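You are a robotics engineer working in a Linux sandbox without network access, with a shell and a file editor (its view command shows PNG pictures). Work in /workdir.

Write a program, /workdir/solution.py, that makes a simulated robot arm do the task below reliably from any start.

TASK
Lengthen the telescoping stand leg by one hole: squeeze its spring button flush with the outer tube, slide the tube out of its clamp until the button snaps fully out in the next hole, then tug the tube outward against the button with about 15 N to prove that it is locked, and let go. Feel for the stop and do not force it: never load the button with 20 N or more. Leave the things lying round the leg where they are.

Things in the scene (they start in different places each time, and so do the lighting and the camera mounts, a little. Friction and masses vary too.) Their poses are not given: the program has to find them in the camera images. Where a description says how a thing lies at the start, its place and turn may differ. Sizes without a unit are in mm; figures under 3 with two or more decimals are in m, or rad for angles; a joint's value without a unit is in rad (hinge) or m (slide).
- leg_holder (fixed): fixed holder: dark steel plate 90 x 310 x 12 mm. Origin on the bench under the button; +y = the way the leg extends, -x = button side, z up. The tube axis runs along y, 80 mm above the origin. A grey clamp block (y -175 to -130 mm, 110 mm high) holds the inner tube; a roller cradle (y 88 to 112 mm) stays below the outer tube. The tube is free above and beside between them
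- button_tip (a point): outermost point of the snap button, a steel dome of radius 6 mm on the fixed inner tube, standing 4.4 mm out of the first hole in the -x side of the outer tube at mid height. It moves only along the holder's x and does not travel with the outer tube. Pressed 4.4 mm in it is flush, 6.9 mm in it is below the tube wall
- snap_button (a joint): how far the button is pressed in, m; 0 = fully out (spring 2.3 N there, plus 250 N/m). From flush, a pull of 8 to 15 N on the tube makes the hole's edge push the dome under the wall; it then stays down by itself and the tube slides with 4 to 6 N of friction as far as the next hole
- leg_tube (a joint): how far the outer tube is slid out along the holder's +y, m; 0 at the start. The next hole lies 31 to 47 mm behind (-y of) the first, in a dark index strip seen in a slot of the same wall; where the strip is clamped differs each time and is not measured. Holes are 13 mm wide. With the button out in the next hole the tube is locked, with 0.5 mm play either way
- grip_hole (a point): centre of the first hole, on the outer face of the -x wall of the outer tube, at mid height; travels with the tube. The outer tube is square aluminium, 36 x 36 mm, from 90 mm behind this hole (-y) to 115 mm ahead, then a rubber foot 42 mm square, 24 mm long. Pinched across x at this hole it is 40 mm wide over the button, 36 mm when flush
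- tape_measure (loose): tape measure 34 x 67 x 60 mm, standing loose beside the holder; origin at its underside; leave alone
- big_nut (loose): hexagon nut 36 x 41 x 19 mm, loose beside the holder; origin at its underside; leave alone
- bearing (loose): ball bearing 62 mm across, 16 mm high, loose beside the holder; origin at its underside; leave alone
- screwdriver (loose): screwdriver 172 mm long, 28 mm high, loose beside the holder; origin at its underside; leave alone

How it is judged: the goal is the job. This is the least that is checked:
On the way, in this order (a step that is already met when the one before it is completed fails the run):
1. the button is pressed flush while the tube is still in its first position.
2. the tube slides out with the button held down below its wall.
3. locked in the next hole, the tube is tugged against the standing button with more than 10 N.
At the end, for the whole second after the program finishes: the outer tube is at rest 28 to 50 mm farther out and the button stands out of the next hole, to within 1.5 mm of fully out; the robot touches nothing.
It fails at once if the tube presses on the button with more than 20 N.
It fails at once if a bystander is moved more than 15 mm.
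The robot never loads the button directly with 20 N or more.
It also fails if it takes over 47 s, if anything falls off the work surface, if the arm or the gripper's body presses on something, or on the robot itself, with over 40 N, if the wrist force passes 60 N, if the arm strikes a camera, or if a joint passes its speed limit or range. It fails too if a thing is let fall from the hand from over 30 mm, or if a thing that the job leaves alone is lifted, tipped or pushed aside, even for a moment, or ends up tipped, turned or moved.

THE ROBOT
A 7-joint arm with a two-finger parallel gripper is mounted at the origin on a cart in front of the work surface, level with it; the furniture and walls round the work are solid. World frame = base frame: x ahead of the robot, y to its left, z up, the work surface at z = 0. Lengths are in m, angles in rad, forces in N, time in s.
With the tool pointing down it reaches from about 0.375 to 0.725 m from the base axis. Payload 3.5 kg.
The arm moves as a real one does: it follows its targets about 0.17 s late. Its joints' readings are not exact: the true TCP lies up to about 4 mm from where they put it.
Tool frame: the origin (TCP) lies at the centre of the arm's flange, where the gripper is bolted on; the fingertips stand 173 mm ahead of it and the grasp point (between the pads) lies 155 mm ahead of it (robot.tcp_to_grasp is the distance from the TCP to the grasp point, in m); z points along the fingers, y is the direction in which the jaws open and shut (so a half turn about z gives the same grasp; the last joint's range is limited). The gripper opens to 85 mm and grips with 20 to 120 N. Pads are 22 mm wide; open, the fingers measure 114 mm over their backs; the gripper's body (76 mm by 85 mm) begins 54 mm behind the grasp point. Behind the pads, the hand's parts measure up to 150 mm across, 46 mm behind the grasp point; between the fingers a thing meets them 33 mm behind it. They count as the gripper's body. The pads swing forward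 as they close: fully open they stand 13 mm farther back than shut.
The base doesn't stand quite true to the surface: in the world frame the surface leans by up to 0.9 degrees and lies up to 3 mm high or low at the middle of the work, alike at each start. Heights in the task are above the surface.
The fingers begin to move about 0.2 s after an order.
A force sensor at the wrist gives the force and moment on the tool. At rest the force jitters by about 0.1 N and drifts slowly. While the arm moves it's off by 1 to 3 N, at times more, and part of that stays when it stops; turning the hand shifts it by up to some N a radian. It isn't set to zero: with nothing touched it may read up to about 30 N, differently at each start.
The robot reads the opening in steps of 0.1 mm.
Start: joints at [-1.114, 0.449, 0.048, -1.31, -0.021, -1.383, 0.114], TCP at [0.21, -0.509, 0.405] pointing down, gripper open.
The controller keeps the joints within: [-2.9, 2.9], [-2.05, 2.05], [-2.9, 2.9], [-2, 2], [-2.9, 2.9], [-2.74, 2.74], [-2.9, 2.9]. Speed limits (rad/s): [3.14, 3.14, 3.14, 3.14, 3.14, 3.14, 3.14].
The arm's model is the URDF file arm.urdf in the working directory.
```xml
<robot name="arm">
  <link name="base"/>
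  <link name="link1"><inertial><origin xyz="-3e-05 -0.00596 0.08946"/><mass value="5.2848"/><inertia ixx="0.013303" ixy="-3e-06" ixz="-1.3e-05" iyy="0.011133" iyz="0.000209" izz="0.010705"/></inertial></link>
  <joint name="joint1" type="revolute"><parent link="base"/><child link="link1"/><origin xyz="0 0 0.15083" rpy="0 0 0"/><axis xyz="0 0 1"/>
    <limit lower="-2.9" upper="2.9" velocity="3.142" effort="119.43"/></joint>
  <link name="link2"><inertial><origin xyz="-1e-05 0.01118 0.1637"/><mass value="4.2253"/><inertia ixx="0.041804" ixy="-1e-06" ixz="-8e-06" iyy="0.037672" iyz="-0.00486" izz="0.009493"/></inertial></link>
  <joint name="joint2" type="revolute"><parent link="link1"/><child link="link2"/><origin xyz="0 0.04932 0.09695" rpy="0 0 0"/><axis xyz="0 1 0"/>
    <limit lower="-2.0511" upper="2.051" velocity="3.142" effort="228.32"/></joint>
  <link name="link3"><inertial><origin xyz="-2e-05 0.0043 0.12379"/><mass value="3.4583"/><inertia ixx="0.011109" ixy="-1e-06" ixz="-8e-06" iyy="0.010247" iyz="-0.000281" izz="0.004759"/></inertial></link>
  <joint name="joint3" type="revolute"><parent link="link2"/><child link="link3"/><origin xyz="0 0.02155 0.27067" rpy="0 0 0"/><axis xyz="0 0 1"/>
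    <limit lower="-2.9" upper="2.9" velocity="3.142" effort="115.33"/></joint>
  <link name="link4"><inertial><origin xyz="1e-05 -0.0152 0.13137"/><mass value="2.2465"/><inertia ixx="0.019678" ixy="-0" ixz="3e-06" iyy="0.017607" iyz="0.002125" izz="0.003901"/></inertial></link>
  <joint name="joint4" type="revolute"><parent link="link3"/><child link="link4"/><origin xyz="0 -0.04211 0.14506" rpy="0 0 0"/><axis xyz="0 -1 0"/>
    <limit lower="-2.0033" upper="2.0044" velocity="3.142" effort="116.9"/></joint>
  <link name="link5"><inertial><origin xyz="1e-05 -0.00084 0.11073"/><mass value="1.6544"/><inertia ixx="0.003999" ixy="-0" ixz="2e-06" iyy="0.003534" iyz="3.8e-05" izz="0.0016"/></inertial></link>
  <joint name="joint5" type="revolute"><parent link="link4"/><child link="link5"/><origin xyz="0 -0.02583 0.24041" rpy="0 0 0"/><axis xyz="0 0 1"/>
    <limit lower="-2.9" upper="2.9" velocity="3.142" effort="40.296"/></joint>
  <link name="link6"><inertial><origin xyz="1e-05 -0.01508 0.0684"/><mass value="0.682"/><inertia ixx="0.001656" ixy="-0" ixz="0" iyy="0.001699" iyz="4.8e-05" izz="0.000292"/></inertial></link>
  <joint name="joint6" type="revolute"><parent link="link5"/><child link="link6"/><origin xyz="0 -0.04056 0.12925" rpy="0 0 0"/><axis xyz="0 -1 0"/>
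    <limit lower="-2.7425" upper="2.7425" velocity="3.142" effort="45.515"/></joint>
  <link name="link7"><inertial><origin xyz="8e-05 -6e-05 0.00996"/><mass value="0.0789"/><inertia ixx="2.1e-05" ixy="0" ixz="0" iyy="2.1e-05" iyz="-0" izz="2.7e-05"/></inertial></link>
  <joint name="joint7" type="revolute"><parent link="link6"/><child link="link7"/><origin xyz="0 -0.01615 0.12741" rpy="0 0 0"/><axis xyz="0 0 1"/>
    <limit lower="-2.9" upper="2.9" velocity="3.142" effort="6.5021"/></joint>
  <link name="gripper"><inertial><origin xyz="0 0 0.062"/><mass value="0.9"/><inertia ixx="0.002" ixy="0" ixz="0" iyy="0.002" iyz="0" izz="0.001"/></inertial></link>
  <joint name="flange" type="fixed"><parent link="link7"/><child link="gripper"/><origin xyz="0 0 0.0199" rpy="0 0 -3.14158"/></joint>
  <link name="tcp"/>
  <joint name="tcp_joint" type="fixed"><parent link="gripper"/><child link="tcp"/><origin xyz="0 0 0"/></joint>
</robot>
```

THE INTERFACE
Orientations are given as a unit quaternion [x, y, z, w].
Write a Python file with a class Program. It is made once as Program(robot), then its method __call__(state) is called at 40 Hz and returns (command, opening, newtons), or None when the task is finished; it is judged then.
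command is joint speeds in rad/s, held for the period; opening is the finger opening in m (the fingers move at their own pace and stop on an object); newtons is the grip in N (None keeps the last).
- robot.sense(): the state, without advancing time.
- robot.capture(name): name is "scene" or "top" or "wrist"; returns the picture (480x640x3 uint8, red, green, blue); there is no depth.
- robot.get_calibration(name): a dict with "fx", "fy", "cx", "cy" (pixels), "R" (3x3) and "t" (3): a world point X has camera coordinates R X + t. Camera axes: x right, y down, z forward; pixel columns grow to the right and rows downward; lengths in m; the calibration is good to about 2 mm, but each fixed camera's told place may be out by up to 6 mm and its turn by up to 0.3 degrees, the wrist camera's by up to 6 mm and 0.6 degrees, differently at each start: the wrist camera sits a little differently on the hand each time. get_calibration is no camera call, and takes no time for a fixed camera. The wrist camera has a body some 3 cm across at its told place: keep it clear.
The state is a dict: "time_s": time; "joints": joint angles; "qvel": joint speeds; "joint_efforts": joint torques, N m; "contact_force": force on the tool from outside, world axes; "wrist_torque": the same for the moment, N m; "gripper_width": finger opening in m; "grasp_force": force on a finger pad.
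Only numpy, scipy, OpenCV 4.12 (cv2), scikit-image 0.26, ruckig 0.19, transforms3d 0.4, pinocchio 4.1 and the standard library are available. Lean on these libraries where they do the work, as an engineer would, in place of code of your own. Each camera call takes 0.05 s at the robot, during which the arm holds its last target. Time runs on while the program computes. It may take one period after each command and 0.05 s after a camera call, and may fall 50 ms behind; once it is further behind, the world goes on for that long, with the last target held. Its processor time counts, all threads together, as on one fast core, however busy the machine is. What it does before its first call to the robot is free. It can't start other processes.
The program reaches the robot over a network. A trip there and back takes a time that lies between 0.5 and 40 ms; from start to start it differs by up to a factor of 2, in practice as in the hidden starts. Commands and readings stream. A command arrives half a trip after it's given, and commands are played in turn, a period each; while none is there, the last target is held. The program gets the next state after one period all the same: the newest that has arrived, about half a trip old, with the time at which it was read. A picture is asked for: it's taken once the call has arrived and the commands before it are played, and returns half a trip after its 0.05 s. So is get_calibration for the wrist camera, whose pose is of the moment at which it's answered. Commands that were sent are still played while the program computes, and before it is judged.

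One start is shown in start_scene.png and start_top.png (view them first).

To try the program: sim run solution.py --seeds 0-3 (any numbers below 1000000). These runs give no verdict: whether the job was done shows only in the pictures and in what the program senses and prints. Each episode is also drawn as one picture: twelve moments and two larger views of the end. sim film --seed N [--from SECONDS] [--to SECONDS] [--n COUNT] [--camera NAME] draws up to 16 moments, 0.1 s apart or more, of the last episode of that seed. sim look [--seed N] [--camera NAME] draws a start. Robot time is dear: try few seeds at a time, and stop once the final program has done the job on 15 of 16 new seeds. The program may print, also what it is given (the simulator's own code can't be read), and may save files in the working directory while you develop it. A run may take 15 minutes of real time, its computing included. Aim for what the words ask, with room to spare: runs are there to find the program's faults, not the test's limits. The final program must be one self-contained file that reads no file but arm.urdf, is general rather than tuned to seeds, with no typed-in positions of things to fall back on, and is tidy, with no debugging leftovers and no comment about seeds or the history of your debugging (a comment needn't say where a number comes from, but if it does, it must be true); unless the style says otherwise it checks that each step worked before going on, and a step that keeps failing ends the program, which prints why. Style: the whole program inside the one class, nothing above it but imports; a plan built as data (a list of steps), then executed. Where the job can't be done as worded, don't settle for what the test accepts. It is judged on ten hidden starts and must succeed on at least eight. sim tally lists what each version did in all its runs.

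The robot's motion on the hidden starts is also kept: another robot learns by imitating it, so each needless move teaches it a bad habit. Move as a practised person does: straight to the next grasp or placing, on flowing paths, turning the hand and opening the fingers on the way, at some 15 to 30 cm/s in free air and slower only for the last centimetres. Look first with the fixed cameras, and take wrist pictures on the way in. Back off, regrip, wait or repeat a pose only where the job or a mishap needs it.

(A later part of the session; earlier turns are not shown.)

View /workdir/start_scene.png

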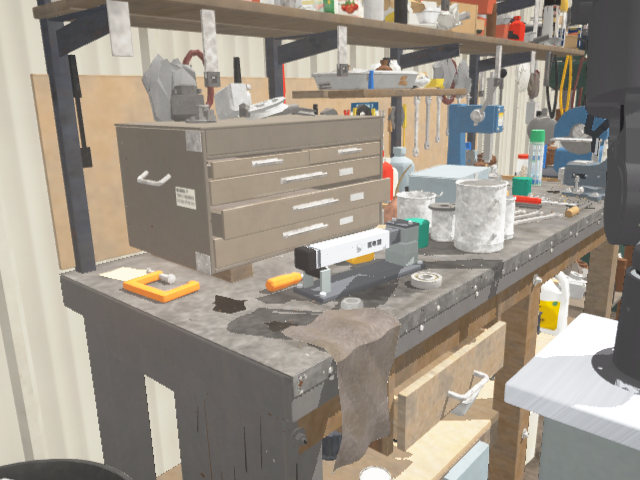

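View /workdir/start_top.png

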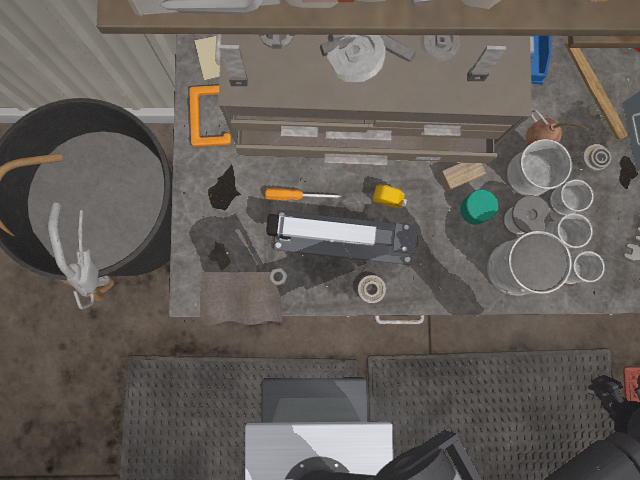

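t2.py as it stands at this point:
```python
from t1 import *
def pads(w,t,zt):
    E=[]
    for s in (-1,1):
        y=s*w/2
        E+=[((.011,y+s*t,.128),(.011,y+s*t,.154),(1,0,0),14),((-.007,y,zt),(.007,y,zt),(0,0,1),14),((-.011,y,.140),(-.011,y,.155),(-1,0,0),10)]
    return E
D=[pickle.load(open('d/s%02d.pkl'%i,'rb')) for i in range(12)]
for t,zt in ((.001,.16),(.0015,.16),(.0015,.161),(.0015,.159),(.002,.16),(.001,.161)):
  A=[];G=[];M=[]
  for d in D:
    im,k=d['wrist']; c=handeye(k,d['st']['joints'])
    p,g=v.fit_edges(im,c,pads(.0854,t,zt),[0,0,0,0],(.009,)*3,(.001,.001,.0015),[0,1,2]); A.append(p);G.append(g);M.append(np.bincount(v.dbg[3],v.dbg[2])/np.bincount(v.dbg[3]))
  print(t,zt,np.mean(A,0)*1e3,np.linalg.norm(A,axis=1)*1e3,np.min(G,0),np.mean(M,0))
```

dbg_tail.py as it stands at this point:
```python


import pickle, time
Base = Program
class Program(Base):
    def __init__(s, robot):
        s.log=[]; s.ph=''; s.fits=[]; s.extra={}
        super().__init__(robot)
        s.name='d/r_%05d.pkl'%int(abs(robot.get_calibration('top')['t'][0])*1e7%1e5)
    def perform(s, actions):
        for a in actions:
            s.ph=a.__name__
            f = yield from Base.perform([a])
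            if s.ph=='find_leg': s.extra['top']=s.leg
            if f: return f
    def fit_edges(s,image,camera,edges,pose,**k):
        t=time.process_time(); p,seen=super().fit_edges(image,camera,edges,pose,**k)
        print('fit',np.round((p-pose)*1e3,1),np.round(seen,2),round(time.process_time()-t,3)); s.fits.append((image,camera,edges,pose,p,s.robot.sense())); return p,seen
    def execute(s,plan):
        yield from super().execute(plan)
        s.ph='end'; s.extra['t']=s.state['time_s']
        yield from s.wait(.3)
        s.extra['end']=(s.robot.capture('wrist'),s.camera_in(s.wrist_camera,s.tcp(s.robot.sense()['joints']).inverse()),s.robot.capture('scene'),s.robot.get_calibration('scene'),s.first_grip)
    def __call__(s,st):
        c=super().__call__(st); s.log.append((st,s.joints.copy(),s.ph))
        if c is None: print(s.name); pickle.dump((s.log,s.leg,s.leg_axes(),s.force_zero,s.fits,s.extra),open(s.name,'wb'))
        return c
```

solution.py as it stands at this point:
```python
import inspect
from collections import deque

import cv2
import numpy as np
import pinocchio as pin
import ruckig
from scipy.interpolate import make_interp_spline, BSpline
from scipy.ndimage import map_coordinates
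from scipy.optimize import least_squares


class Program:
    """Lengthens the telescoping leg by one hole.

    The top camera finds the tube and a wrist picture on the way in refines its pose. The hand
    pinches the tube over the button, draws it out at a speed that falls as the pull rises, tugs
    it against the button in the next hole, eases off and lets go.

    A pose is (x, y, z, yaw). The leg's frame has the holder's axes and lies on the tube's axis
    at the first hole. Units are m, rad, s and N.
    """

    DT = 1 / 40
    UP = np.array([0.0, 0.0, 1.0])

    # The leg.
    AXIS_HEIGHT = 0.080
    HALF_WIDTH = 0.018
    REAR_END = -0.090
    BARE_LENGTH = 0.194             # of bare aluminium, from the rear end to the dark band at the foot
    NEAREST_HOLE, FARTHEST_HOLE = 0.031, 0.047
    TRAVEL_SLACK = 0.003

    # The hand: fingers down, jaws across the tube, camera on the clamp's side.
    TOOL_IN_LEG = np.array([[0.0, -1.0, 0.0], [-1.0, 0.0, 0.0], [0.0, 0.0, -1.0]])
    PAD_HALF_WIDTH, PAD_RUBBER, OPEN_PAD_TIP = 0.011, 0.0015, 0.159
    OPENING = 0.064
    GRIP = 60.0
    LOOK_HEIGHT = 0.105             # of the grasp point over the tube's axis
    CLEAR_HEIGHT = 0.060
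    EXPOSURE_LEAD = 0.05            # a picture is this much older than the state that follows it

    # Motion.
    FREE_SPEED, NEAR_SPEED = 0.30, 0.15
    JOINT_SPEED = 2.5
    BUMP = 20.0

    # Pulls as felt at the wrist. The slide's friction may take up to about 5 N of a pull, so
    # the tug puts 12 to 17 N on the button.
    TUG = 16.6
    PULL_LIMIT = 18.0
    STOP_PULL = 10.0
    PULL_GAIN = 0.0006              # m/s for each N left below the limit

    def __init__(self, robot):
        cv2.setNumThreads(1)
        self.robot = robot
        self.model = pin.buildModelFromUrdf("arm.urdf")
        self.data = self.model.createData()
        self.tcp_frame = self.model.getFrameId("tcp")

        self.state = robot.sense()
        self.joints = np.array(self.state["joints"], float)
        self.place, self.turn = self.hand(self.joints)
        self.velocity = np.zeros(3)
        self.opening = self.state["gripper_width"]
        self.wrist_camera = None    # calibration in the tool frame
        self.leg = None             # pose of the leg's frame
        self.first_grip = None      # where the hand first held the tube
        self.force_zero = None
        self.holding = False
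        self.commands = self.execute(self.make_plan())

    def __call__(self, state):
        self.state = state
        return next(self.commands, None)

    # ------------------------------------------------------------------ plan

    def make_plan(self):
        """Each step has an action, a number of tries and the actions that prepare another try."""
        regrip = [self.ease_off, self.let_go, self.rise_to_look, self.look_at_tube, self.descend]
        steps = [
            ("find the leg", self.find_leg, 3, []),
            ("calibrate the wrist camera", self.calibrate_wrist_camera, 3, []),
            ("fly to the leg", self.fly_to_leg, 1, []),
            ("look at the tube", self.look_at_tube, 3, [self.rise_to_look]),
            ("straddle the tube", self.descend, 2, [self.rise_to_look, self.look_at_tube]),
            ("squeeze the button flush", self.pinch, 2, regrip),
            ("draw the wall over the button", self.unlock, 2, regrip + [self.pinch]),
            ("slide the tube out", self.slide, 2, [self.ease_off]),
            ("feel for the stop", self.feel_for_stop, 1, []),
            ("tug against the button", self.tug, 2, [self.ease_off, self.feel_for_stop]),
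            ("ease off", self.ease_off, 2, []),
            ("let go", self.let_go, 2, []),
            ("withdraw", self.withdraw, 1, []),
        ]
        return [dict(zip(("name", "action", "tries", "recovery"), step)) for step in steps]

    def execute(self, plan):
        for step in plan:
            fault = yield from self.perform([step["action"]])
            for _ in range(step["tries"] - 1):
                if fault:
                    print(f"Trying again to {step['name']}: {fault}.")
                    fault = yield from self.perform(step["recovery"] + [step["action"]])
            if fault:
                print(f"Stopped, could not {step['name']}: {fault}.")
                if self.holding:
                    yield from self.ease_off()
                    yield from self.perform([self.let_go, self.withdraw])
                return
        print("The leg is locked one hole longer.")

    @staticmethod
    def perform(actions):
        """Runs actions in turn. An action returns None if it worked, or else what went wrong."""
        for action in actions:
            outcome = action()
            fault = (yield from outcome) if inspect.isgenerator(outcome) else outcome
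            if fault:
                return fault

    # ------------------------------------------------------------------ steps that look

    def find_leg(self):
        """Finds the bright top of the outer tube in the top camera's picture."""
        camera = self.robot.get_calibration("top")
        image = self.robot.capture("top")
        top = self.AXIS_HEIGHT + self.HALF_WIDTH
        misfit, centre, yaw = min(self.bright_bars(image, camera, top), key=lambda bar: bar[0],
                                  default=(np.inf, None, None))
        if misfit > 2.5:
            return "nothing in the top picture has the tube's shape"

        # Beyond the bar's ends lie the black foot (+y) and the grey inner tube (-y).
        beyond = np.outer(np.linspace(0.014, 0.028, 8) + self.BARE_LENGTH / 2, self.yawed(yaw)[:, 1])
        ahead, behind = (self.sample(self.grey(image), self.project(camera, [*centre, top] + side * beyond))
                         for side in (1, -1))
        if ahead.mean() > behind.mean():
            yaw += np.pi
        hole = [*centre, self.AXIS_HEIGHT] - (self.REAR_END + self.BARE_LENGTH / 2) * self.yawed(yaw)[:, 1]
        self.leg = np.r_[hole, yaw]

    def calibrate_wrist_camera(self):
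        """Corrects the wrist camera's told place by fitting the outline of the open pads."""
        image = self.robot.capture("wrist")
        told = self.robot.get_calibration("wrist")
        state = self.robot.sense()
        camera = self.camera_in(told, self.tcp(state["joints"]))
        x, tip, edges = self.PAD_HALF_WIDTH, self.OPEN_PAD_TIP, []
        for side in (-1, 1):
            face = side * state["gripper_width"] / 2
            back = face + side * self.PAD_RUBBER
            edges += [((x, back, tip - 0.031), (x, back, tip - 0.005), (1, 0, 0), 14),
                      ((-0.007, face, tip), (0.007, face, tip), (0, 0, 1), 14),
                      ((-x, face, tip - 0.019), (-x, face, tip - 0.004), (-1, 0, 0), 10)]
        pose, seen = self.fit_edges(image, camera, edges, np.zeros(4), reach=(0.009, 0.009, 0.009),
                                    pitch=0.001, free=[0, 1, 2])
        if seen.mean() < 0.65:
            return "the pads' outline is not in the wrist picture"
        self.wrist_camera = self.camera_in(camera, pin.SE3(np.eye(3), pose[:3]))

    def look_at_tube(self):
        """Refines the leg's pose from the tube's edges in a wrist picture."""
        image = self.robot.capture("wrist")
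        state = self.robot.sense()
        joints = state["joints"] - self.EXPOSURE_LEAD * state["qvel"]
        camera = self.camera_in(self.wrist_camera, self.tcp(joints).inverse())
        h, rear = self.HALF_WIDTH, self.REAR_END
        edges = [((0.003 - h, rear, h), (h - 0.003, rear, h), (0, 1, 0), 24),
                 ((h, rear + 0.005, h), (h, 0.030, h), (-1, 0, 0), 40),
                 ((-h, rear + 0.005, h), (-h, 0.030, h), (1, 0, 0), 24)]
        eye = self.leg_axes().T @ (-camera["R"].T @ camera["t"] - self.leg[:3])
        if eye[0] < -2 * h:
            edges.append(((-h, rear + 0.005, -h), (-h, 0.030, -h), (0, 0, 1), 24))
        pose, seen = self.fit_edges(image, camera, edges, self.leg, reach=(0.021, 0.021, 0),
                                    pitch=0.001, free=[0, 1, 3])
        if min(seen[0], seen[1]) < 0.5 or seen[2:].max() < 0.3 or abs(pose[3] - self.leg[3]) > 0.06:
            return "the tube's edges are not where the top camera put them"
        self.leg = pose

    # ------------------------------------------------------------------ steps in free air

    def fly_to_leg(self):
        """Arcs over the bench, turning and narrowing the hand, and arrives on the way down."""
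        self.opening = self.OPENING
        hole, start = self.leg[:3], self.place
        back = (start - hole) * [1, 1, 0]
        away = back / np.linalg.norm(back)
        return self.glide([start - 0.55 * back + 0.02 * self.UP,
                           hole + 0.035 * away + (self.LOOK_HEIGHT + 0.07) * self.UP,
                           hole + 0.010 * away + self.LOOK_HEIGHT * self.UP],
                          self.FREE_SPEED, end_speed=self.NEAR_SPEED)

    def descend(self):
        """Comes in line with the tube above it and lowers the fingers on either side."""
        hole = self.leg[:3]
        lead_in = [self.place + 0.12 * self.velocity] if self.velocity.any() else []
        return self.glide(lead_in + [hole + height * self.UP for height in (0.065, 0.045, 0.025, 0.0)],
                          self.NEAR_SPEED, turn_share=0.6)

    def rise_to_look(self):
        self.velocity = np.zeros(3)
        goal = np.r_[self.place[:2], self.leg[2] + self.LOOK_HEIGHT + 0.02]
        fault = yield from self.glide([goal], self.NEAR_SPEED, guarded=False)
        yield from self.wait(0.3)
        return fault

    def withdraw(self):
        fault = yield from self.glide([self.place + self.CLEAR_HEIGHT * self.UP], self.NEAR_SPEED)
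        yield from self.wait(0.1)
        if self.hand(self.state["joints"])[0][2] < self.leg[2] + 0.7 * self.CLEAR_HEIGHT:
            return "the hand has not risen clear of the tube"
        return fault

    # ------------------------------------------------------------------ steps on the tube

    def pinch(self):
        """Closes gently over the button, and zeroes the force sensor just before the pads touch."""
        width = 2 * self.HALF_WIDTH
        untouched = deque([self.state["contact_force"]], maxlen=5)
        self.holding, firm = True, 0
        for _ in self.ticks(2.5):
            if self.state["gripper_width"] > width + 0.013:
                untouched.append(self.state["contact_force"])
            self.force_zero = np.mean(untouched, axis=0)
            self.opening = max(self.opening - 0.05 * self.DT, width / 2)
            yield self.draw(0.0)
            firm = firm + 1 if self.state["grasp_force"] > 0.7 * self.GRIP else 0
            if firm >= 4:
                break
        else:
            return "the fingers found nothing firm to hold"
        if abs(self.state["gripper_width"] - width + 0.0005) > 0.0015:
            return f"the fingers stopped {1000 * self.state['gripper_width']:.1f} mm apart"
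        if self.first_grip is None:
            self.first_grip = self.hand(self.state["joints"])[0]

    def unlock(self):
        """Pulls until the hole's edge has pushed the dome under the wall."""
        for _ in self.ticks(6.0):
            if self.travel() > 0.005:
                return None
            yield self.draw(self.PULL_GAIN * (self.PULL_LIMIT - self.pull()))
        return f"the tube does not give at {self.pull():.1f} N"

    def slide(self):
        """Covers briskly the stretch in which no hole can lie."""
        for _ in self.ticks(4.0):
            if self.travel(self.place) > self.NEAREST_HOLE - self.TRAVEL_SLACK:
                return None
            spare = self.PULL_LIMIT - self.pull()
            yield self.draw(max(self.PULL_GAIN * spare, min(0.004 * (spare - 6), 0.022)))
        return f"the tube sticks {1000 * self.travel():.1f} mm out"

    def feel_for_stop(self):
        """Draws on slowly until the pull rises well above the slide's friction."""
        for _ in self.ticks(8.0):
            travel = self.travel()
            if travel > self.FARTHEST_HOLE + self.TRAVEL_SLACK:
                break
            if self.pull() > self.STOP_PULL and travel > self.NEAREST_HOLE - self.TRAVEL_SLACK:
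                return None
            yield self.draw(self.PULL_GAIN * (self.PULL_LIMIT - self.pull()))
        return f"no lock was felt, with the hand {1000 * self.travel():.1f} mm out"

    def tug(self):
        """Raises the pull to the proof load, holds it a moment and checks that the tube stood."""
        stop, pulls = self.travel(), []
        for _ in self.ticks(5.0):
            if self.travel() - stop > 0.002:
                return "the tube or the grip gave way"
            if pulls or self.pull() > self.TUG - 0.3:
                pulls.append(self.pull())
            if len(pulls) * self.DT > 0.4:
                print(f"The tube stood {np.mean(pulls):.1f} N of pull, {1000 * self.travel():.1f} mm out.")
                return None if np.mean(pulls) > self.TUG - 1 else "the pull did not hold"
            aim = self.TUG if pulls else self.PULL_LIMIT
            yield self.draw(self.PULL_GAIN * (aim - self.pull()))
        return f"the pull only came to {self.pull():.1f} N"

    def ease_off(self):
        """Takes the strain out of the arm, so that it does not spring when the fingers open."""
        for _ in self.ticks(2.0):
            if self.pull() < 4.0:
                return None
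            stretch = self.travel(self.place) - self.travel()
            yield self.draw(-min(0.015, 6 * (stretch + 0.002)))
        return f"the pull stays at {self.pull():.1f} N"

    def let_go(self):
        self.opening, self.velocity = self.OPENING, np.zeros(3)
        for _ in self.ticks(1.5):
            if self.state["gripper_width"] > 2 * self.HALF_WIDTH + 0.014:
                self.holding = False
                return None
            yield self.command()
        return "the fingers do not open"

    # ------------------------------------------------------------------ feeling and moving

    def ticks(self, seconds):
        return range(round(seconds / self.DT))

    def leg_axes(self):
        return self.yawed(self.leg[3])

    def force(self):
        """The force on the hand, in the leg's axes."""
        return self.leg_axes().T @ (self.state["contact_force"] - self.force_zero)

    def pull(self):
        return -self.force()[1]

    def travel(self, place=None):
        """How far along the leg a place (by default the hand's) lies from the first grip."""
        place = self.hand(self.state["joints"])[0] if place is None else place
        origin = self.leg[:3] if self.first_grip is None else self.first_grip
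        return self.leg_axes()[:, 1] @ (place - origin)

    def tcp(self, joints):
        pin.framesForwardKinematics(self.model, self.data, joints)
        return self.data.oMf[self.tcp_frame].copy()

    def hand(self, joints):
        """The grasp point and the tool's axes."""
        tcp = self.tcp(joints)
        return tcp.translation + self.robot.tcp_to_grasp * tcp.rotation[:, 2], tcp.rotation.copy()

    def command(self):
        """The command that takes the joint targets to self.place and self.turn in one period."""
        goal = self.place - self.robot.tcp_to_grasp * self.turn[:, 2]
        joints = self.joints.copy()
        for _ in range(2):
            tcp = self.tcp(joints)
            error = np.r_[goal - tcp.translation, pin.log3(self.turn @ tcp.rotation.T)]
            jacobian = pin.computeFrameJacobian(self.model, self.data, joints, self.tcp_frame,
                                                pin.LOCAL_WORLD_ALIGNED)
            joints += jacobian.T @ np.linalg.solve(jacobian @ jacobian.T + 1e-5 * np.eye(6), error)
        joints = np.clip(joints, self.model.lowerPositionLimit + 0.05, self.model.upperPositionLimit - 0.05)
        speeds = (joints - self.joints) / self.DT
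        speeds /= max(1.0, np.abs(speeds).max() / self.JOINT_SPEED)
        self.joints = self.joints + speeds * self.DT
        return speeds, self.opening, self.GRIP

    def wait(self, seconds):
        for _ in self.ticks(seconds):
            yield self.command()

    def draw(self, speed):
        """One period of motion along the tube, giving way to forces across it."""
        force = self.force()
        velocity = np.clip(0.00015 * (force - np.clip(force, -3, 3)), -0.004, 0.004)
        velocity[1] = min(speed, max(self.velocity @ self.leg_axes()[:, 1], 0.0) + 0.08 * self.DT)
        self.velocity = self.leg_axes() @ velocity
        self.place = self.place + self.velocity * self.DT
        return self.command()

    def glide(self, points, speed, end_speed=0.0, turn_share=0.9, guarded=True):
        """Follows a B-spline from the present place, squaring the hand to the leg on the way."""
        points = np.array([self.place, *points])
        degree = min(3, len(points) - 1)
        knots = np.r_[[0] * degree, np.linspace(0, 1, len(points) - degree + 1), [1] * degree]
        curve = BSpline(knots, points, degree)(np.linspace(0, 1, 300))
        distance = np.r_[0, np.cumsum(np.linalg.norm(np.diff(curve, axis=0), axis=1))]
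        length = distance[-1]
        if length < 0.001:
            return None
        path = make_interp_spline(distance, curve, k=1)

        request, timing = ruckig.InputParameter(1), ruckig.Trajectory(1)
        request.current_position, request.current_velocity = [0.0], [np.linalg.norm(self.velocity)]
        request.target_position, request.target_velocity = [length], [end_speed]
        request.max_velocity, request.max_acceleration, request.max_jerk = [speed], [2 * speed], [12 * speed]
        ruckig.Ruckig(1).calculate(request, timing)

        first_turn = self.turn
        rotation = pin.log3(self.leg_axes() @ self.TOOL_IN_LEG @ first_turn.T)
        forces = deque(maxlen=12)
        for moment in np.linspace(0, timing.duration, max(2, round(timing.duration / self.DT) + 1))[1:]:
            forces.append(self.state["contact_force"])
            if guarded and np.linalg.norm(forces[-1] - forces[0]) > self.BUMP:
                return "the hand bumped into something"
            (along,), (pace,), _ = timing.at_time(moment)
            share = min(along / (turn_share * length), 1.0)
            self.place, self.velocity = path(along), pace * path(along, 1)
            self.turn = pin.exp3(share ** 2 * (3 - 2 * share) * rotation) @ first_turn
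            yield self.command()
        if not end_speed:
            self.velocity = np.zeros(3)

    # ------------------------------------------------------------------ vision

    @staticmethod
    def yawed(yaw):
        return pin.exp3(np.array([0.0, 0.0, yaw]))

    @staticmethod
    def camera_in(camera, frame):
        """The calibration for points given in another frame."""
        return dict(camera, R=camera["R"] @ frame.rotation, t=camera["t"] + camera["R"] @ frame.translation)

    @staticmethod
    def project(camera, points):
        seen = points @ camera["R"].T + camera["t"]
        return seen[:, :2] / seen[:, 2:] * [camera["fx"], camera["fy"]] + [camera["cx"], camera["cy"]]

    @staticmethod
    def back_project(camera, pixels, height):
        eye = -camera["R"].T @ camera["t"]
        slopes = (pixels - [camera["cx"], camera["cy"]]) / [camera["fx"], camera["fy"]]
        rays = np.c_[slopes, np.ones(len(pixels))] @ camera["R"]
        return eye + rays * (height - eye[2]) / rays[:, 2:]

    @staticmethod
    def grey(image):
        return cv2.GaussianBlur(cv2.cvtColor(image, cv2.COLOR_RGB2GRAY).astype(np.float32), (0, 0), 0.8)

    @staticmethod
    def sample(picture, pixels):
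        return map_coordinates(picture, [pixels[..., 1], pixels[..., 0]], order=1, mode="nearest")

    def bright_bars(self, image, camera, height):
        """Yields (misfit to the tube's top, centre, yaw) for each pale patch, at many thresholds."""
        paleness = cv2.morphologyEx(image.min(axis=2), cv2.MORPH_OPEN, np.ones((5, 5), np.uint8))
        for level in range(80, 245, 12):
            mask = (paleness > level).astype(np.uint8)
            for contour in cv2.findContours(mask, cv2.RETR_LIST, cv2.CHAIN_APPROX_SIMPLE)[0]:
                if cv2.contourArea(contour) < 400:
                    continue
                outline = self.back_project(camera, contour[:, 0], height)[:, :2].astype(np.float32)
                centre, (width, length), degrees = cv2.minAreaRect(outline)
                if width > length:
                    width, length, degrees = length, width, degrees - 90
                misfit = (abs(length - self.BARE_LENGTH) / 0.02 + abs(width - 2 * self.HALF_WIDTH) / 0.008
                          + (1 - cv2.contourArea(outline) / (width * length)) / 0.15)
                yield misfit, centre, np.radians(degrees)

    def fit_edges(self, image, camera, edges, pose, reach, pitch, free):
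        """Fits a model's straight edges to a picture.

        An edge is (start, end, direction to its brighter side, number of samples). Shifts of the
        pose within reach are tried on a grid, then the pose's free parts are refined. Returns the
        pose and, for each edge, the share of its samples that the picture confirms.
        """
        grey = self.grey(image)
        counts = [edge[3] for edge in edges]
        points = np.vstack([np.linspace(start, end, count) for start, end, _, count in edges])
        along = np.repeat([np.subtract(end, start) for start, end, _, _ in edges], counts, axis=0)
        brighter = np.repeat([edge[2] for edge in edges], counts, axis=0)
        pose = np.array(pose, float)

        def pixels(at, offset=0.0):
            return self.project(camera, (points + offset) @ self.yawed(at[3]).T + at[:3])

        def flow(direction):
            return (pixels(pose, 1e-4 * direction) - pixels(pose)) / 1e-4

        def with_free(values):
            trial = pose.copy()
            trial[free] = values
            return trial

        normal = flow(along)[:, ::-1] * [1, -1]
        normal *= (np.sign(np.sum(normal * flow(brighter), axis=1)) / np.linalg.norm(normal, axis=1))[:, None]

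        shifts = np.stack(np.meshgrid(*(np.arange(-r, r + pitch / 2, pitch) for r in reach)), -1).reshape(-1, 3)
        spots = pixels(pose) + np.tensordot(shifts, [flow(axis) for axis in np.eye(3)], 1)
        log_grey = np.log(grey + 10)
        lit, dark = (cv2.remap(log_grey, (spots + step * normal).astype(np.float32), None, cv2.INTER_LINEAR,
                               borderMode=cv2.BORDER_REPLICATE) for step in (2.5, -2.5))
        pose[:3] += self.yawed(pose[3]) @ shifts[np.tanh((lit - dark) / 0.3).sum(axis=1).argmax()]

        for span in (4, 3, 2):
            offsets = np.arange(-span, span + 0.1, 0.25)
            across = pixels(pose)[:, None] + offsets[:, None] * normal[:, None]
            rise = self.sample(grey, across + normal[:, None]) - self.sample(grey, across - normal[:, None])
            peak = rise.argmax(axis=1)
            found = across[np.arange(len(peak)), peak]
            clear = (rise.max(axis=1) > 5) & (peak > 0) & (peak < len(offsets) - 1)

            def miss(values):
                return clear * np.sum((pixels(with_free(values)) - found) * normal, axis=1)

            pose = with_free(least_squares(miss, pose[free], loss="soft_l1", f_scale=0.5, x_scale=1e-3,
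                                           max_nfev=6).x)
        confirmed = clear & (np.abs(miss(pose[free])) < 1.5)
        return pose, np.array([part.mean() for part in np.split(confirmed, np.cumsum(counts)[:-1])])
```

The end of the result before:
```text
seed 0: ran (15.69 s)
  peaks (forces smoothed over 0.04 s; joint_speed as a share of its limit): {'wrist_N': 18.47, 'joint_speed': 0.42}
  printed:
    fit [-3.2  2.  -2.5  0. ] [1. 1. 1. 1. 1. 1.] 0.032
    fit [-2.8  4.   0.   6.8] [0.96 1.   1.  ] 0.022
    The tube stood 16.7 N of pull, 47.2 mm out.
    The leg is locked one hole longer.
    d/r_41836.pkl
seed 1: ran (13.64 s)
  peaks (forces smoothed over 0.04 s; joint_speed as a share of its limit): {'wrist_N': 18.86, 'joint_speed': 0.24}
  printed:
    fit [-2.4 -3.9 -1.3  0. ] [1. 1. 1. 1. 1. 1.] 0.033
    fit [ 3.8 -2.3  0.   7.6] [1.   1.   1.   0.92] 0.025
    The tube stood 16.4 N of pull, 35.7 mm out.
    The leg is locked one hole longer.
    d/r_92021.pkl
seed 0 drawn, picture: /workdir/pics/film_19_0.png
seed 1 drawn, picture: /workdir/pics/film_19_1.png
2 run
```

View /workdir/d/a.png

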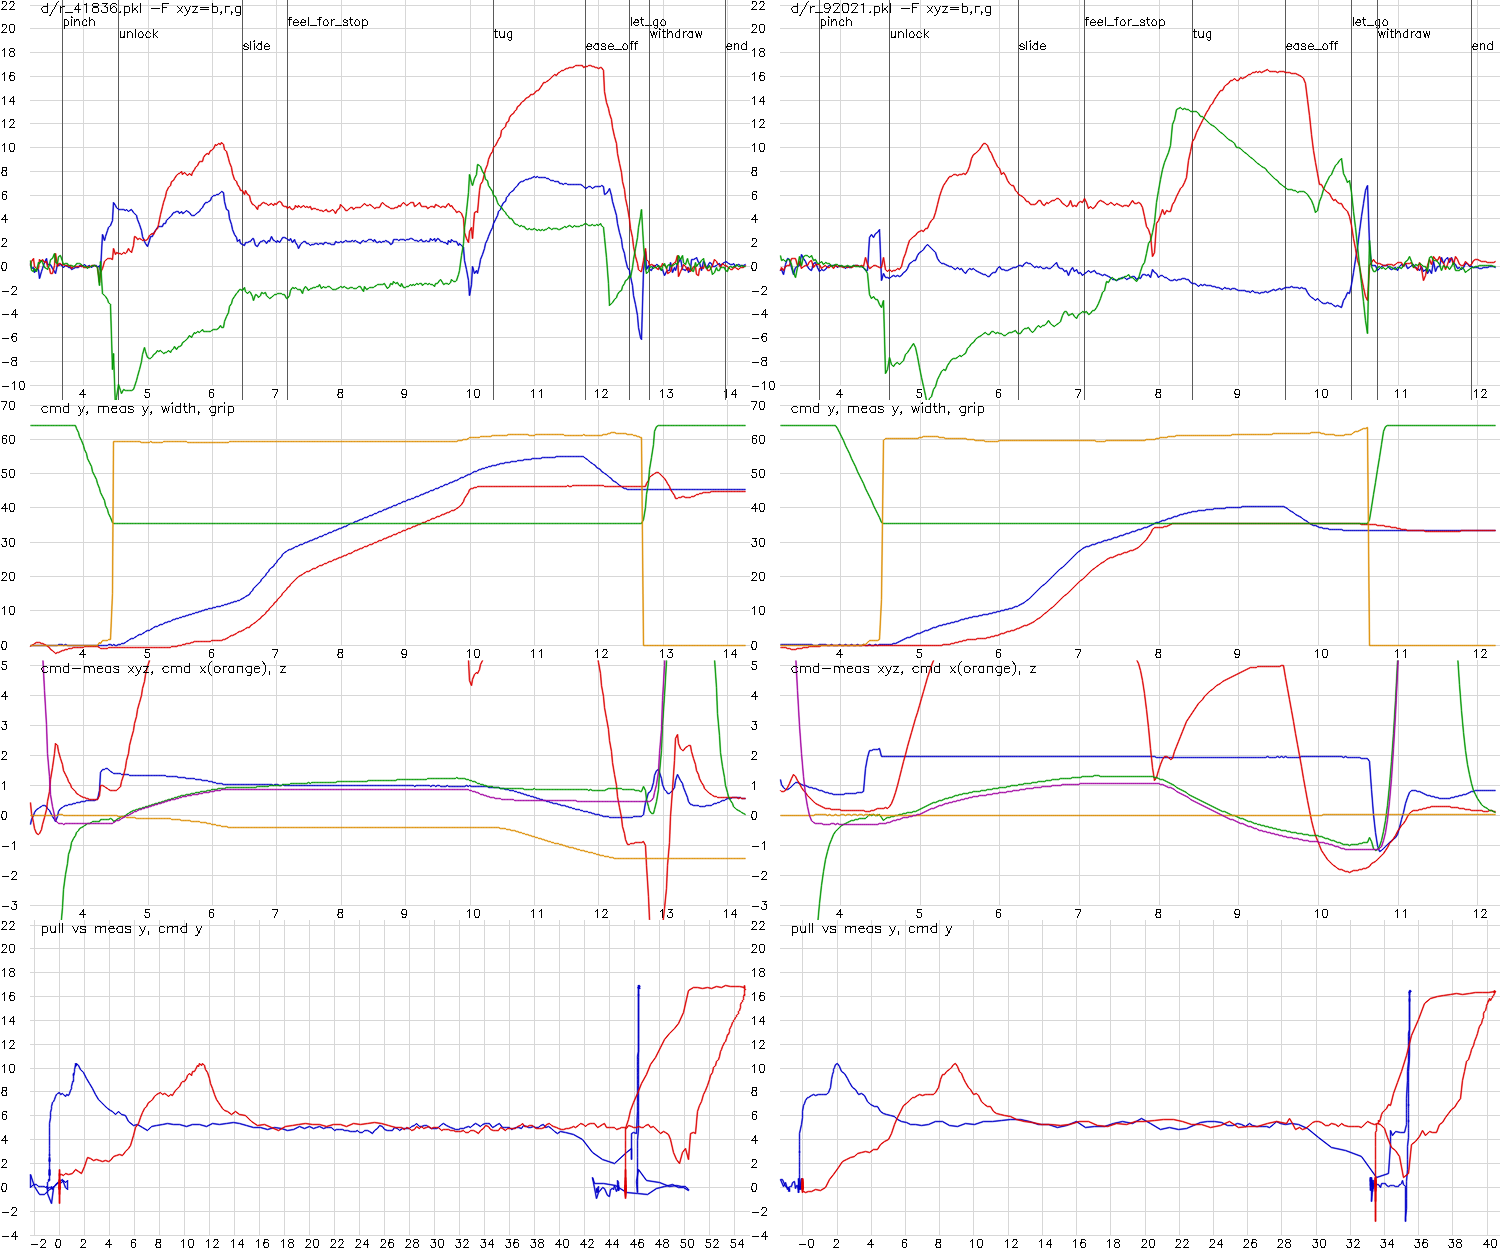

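```bash
cd /workdir; cat > an.py <<'E'
import pickle,sys,numpy as np,kin,cv2
from solution import Program as P
np.set_printoptions(precision=1,suppress=True,linewidth=220)
v=P.__new__(P); out=[]
for f in sys.argv[1:]:
    log,p,H,F0,fits,ex=pickle.load(open(f,'rb'))
    F=-np.array([H.T@(l[0]['contact_force']-F0) for l in log]); ph=np.array([l[2] for l in log])
    im,cam,sc,sk,fg=ex['end']; h=.018; rear=-.09
    g=lambda q:(lambda T:H.T@(T[:3,3]+.155*T[:3,2]-p[:3]))(kin.fk(q))
    tr=g(log[np.where(ph=='tug')[0][-1]][0]['joints']) if 'tug' in ph else np.zeros(3)
    E=[((0.003-h,rear,h),(h-.003,rear,h),(0,1,0),24),((h,rear+.005,h),(h,.03,h),(-1,0,0),40),((-h,rear+.005,h),(-h,.03,h),(1,0,0),24)]
    p0=p.copy(); p0[:3]+=H[:,1]*tr[1]
    q,seen=v.fit_edges(im,cam,E,p0,(.01,.01,0),.001,[0,1,3])
    mx=lambda n:F[ph==n,1].max() if n in ph else 0
    print(f,'t %.1f unlock %.1f slide %.1f tug %.1f min %.1f'%(ex['t'],mx('unlock'),np.median(F[ph=='slide',1]),mx('tug'),F[ph=='let_go',1].min()),'zero after',F[ph=='end'].mean(0),'hole-hand',(H.T@(q[:3]-p[:3])-tr)*1e3,'moved %.1f'%((H.T@(q[:3]-p[:3]))[1]*1e3),'width %.1f'%(log[np.where(ph=='unlock')[0][0]][0]['gripper_width']*1e3))
    u=P.project(cam,p[None,:3]+H[:,0]*-.02)[0]; a=cv2.resize(cv2.getRectSubPix(im,(100,100),tuple(map(float,u))),(240,240),interpolation=cv2.INTER_CUBIC)
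    u=P.project(sk,p[None,:3]+H[:,0]*-.02)[0]; b=cv2.resize(cv2.getRectSubPix(sc,(48,48),tuple(map(float,u))),(240,240),interpolation=cv2.INTER_CUBIC)
    out.append(np.hstack([a,b]))
while len(out)%4: out.append(out[0]*0)
cv2.imwrite('d/w.png',np.vstack([np.hstack(out[i:i+4]) for i in range(0,len(out),4)])[:,:,::-1])
E
python - <<'E'
import pickle,numpy as np,kin
np.set_printoptions(precision=0,suppress=True)
log,p,H=pickle.load(open('d/r_41836.pkl','rb'))[:3]
g=lambda q:(lambda T:H.T@(T[:3,3]+.155*T[:3,2]-p[:3]))(kin.fk(q))*1e3
for a,b in zip(log[:160:4],log[4:164:4]):
    print('%.2f'%a[0]['time_s'],a[2],g(a[0]['joints']),round(np.linalg.norm(g(a[0]['joints'])-g(b[0]['joints']))/(b[0]['time_s']-a[0]['time_s']+1e-9)))
E
sim run dbg.py --seeds 6-9 | tee d/o.txt; python an.py d/r_41836.pkl d/r_92021.pkl $(grep -o 'd/r_.*pkl' d/o.txt)
```

View /workdir/d/w.png

```text
0.00 fly_to_leg [-150. -567.  170.] 0
0.23 fly_to_leg [-150. -567.  170.] 3
0.33 fly_to_leg [-149. -567.  170.] 26
0.43 fly_to_leg [-148. -565.  171.] 71
0.53 fly_to_leg [-147. -558.  171.] 125
0.63 fly_to_leg [-144. -546.  172.] 181
0.73 fly_to_leg [-139. -529.  173.] 236
0.83 fly_to_leg [-133. -506.  174.] 271
0.93 fly_to_leg [-125. -480.  175.] 284
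1.03 fly_to_leg [-118. -453.  177.] 295
1.13 fly_to_leg [-110. -424.  177.] 300
1.23 fly_to_leg [-102. -395.  178.] 302
1.33 fly_to_leg [ -94. -366.  178.] 299
1.43 fly_to_leg [ -86. -337.  179.] 298
1.53 fly_to_leg [ -78. -308.  178.] 297
1.63 fly_to_leg [ -71. -280.  178.] 294
1.73 fly_to_leg [ -65. -251.  177.] 296
1.83 fly_to_leg [ -57. -222.  175.] 298
1.93 fly_to_leg [ -49. -194.  173.] 298
2.03 fly_to_leg [ -41. -165.  170.] 297
2.13 fly_to_leg [ -34. -137.  166.] 296
2.23 fly_to_leg [ -26. -109.  160.] 295
2.33 fly_to_leg [-19. -81. 152.] 285
2.43 fly_to_leg [-12. -56. 143.] 249
2.53 fly_to_leg [ -6. -34. 131.] 161
2.69 descend [ -1. -17. 113.] 114
2.79 descend [  2. -12. 103.] 138
2.89 descend [ 2. -8. 90.] 147
2.99 descend [ 2. -5. 75.] 150
3.09 descend [ 1. -2. 61.] 147
3.19 descend [ 0. -0. 46.] 137
3.29 descend [-0.  1. 33.] 118
3.39 descend [-0.  0. 21.] 92
3.49 descend [-0. -1. 12.] 62
3.59 descend [ 0. -2.  6.] 35
3.69 pinch [-0. -1.  2.] 15
3.79 pinch [-0. -1.  1.] 6
3.89 pinch [-0. -1.  0.] 3
3.99 pinch [-0. -1.  0.] 1
4.09 pinch [-0. -1. -0.] 1
seed 6: ran (14.34 s)
  peaks (forces smoothed over 0.04 s; joint_speed as a share of its limit): {'wrist_N': 16.61, 'joint_speed': 0.31}
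  printed:
    fit [-0.   2.  -4.7  0. ] [1. 1. 1. 1. 1. 1.] 0.038
    fit [-0.5  6.2  0.  -0.8] [1.   1.   0.92] 0.018
    The tube stood 16.6 N of pull, 37.7 mm out.
    The leg is locked one hole longer.
    d/r_98396.pkl
seed 7: ran (15.04 s)
  peaks (forces smoothed over 0.04 s; joint_speed as a share of its limit): {'wrist_N': 17.58, 'joint_speed': 0.39}
  printed:
    fit [-0.2 -1.5 -1.6  0. ] [1. 1. 1. 1. 1. 1.] 0.043
    fit [-3.   4.3  0.   8.7] [1. 1. 1.] 0.012
    The tube stood 16.7 N of pull, 44.4 mm out.
    The leg is locked one hole longer.
    d/r_21608.pkl
seed 8: ran (13.35 s)
  peaks (forces smoothed over 0.04 s; joint_speed as a share of its limit): {'wrist_N': 20.3, 'joint_speed': 0.26}
  printed:
    fit [-1.2 -2.1 -1.3  0. ] [1. 1. 1. 1. 1. 1.] 0.041
    fit [-0.2  7.   0.  -1.1] [1. 1. 1.] 0.017
    The tube stood 16.4 N of pull, 33.1 mm out.
    The leg is locked one hole longer.
    d/r_88510.pkl
seed 9: ran (14.95 s)
  peaks (forces smoothed over 0.04 s; joint_speed as a share of its limit): {'wrist_N': 18.34, 'joint_speed': 0.25}
  printed:
    fit [ 0.   2.5 -1.7  0. ] [1. 1. 1. 1. 1. 1.] 0.025
    fit [-6.7  1.8  0.  11.2] [1. 1. 1.] 0.01
    The tube stood 16.6 N of pull, 43.2 mm out.
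    The leg is locked one hole longer.
    d/r_39822.pkl
seed 6 drawn, picture: /workdir/pics/film_23_6.png
seed 7 drawn, picture: /workdir/pics/film_23_7.png
seed 8 drawn, picture: /workdir/pics/film_23_8.png
seed 9 drawn, picture: /workdir/pics/film_23_9.png
4 run
d/r_41836.pkl t 14.0 unlock 10.4 slide 5.3 tug 16.9 min -0.4 zero after [ 0.2 -0.1 -0.1] hole-hand [ 0.4 -1.   0.4] moved 45.4 width 35.4
d/r_92021.pkl t 11.9 unlock 10.4 slide 5.4 tug 16.5 min -2.9 zero after [-0.1  0.4  0. ] hole-hand [ 0.5 -1.   0.2] moved 34.5 width 35.4
d/r_98396.pkl t 12.6 unlock 10.0 slide 5.3 tug 16.7 min -0.1 zero after [0.  0.2 0.1] hole-hand [ 0.3 -1.3  0.4] moved 35.7 width 35.4
d/r_21608.pkl t 13.3 unlock 10.2 slide 5.3 tug 16.8 min -0.8 zero after [-0.1  0.   0.2] hole-hand [-0.3 -1.9  0.2] moved 41.9 width 35.4
d/r_88510.pkl t 11.6 unlock 10.3 slide 5.2 tug 16.5 min -0.8 zero after [-0.1  0.1  0.1] hole-hand [-0.1 -1.8  0.3] moved 30.8 width 35.4
d/r_39822.pkl t 13.2 unlock 11.0 slide 5.6 tug 16.7 min -0.2 zero after [0.5 0.4 0.2] hole-hand [ 0.3 -0.7  0.2] moved 42.3 width 35.4
```

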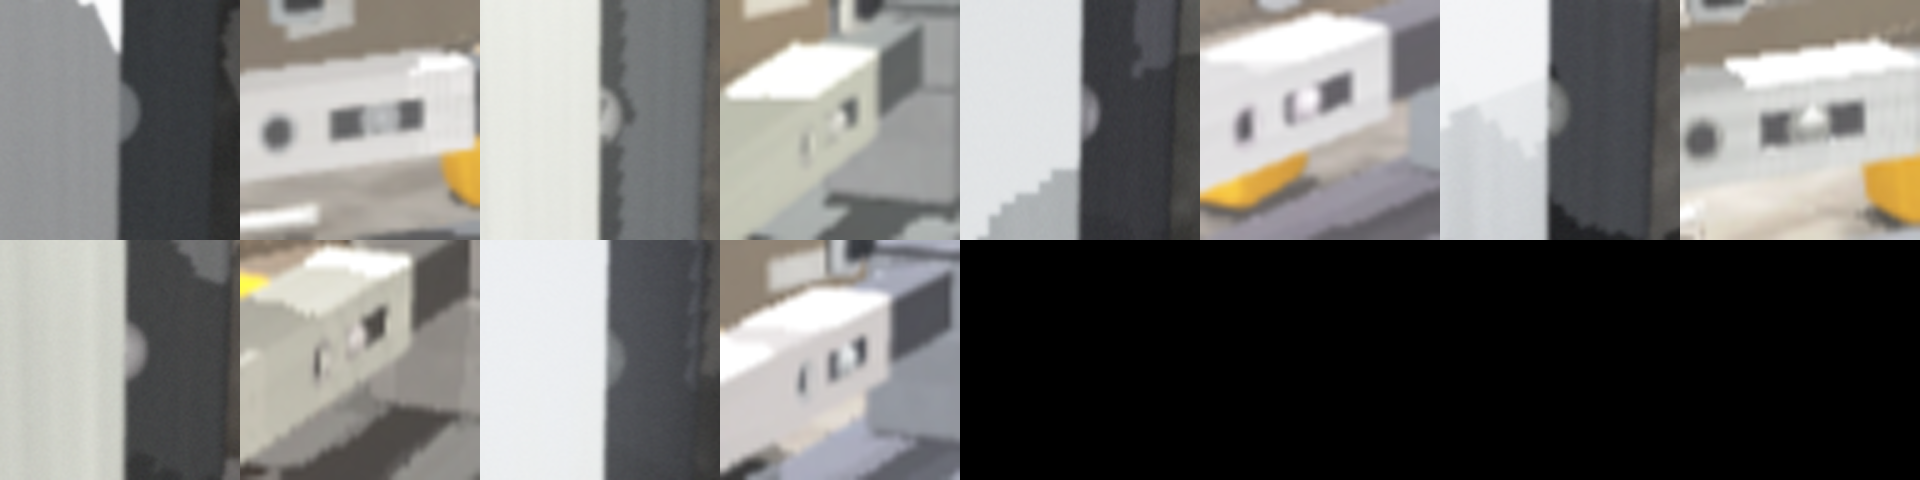

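```bash
cd /workdir; python - <<'E'
s=open('solution.py').read()
def rep(a,b):
    global s
    assert s.count(a)==1,a; s=s.replace(a,b)
rep("from scipy.interpolate import make_interp_spline, BSpline","from scipy.interpolate import BSpline, make_interp_spline")
rep("        self.first_grip = None      # where the hand first held the tube\n","        self.grip_place = None      # where the hand took hold of the tube\n")
rep("""            self.opening = max(self.opening - 0.05""","""            self.grip_place = self.hand(self.state["joints"])[0]
            self.opening = max(self.opening - 0.05""")
rep("""        if abs(self.state["gripper_width"] - width + 0.0005) > 0.0015:""","""        if not width - 0.002 < self.state["gripper_width"] < width + 0.001:""")
rep("""        if self.first_grip is None:
            self.first_grip = self.hand(self.state["joints"])[0]
""","")
rep("""        origin = self.leg[:3] if self.first_grip is None else self.first_grip
        return self.leg_axes()[:, 1] @ (place - origin)""","""        return self.leg_axes()[:, 1] @ (place - self.grip_place)""")
rep("lies from the first grip.","lies from where it took hold.")
open('solution.py','w').write(s)
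E
sed -i 's/s.first_grip/s.grip_place/' dbg_tail.py; cat solution.py dbg_tail.py > miss.py; cat >> miss.py <<'E'
    def descend(s):
        if not hasattr(s,'missed'):
            s.missed=1; s.leg=s.leg.copy(); s.leg[:3]+=0.018*s.leg_axes()[:,1]
        return super().descend()
E
python - <<'E'
import pickle,numpy as np,glob
from solution import Program as P
class R:
    tcp_to_grasp=.1547
    def __init__(s,d,g): s.d=d; s.g=g
    def sense(s): return s.d['st']
    def capture(s,n): return np.clip(s.d[n][0]*s.g+np.random.randn(480,640,3)*3,0,255).astype(np.uint8)
    def get_calibration(s,n): return s.d[n][1]
for i in range(12):
    d=pickle.load(open('d/s%02d.pkl'%i,'rb')); L=[];C=[];f=[]
    for g in (1,.55,.75,1.3,1.6):
        p=P(R(d,g)); f+=[p.find_leg(),p.calibrate_wrist_camera()]; L.append(p.leg); C.append(p.wrist_camera['t'])
    print(i,[x for x in f if x],np.round(np.ptp(L,axis=0)*1e3,1),np.round(np.ptp(C,axis=0)*1e3,1))
E
sim run miss.py --seeds 8; python pl.py d/r_88510.pkl
```

View /workdir/d/a.png

```text
0 [] [0.6 0.2 0.  5.5] [0. 0. 0.]
1 [] [0.2 0.6 0.  3.4] [0.  0.1 0.1]
2 [] [0.3 0.3 0.  1.7] [0. 0. 0.]
3 [] [0.3 0.2 0.  3.9] [0.  0.  0.1]
4 [] [0.  0.1 0.  1. ] [0.  0.  0.1]
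5 [] [0.1 0.4 0.  0.8] [0. 0. 0.]
6 [] [0. 0. 0. 0.] [0.  0.  0.1]
7 [] [0.3 0.6 0.  0.4] [0. 0. 0.]
8 [] [0.5 0.4 0.  9.1] [0.  0.  0.1]
9 [] [0.3 0.4 0.  4.1] [0. 0. 0.]
10 [] [0.5 0.3 0.  3. ] [0.  0.  0.1]
11 [] [0.1 0.  0.  0.8] [0.  0.  0.1]
seed 8: ran (24.31 s)
  peaks (forces smoothed over 0.04 s; joint_speed as a share of its limit): {'wrist_N': 18.54, 'joint_speed': 0.26}
  printed:
    fit [-1.2 -2.1 -1.3  0. ] [1. 1. 1. 1. 1. 1.] 0.023
    fit [-0.2  7.   0.  -1.1] [1. 1. 1.] 0.011
    Trying again to draw the wall over the button: the tube does not give at 18.0 N.
    fit [  3.7 -18.9   0.    3.3] [1. 1. 1.] 0.011
    The tube stood 16.7 N of pull, 32.5 mm out.
    The leg is locked one hole longer.
    d/r_88510.pkl
seed 8 drawn, picture: /workdir/pics/film_24_8.png
1 run
```

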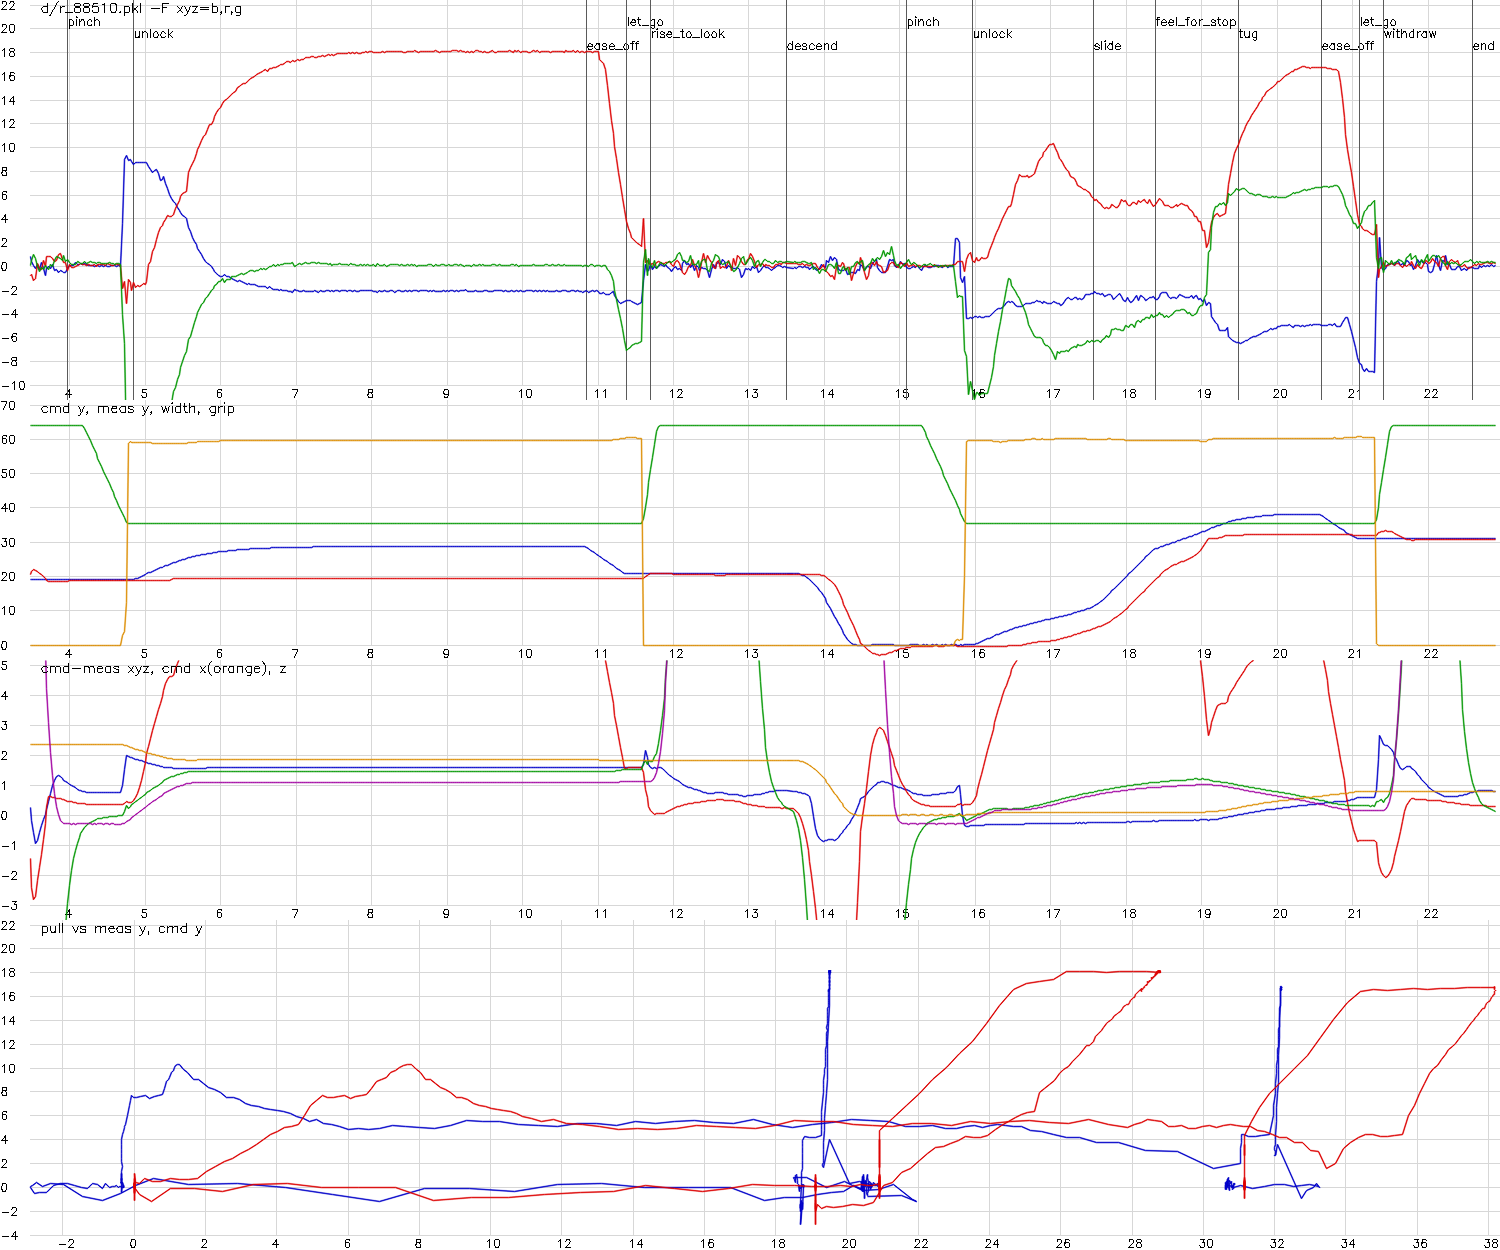

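```bash
cd /workdir; sim run solution.py --seeds 1000-1007 | tee d/f1.txt
```

```text
seed 1000: ran (13.99 s)
  peaks (forces smoothed over 0.04 s; joint_speed as a share of its limit): {'wrist_N': 17.14, 'joint_speed': 0.29}
  printed:
    The tube stood 16.6 N of pull, 32.1 mm out.
    The leg is locked one hole longer.
seed 1001: ran (13.67 s)
  peaks (forces smoothed over 0.04 s; joint_speed as a share of its limit): {'wrist_N': 19.37, 'joint_speed': 0.23}
  printed:
    The tube stood 16.5 N of pull, 43.5 mm out.
    The leg is locked one hole longer.
seed 1002: ran (15.81 s)
  peaks (forces smoothed over 0.04 s; joint_speed as a share of its limit): {'wrist_N': 22.31, 'joint_speed': 0.27}
  printed:
    Trying again to look at the tube: the tube's edges are not where the top camera put them.
    The tube stood 16.7 N of pull, 43.7 mm out.
    The leg is locked one hole longer.
seed 1003: ran (12.77 s)
  peaks (forces smoothed over 0.04 s; joint_speed as a share of its limit): {'wrist_N': 17.07, 'joint_speed': 0.35}
  printed:
    The tube stood 16.6 N of pull, 32.2 mm out.
    The leg is locked one hole longer.
seed 1004: ran (13.16 s)
  peaks (forces smoothed over 0.04 s; joint_speed as a share of its limit): {'wrist_N': 20.31, 'joint_speed': 0.36}
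  printed:
    The tube stood 16.6 N of pull, 35.6 mm out.
    The leg is locked one hole longer.
seed 1005: ran (14.18 s)
  peaks (forces smoothed over 0.04 s; joint_speed as a share of its limit): {'wrist_N': 21.64, 'joint_speed': 0.33}
  printed:
    The tube stood 16.8 N of pull, 39.4 mm out.
    The leg is locked one hole longer.
seed 1006: ran (15.02 s)
  peaks (forces smoothed over 0.04 s; joint_speed as a share of its limit): {'wrist_N': 17.22, 'joint_speed': 0.32}
  printed:
    The tube stood 16.6 N of pull, 45.5 mm out.
    The leg is locked one hole longer.
seed 1007: ran (13.82 s)
  peaks (forces smoothed over 0.04 s; joint_speed as a share of its limit): {'wrist_N': 17.61, 'joint_speed': 0.39}
  printed:
    The tube stood 16.7 N of pull, 37.5 mm out.
    The leg is locked one hole longer.
seed 1000 drawn, picture: /workdir/pics/film_32_1000.png
seed 1001 drawn, picture: /workdir/pics/film_32_1001.png
seed 1002 drawn, picture: /workdir/pics/film_32_1002.png
seed 1003 drawn, picture: /workdir/pics/film_32_1003.png
seed 1004 drawn, picture: /workdir/pics/film_32_1004.png
seed 1005 drawn, picture: /workdir/pics/film_32_1005.png
seed 1006 drawn, picture: /workdir/pics/film_32_1006.png
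seed 1007 drawn, picture: /workdir/pics/film_32_1007.png
8 run
```

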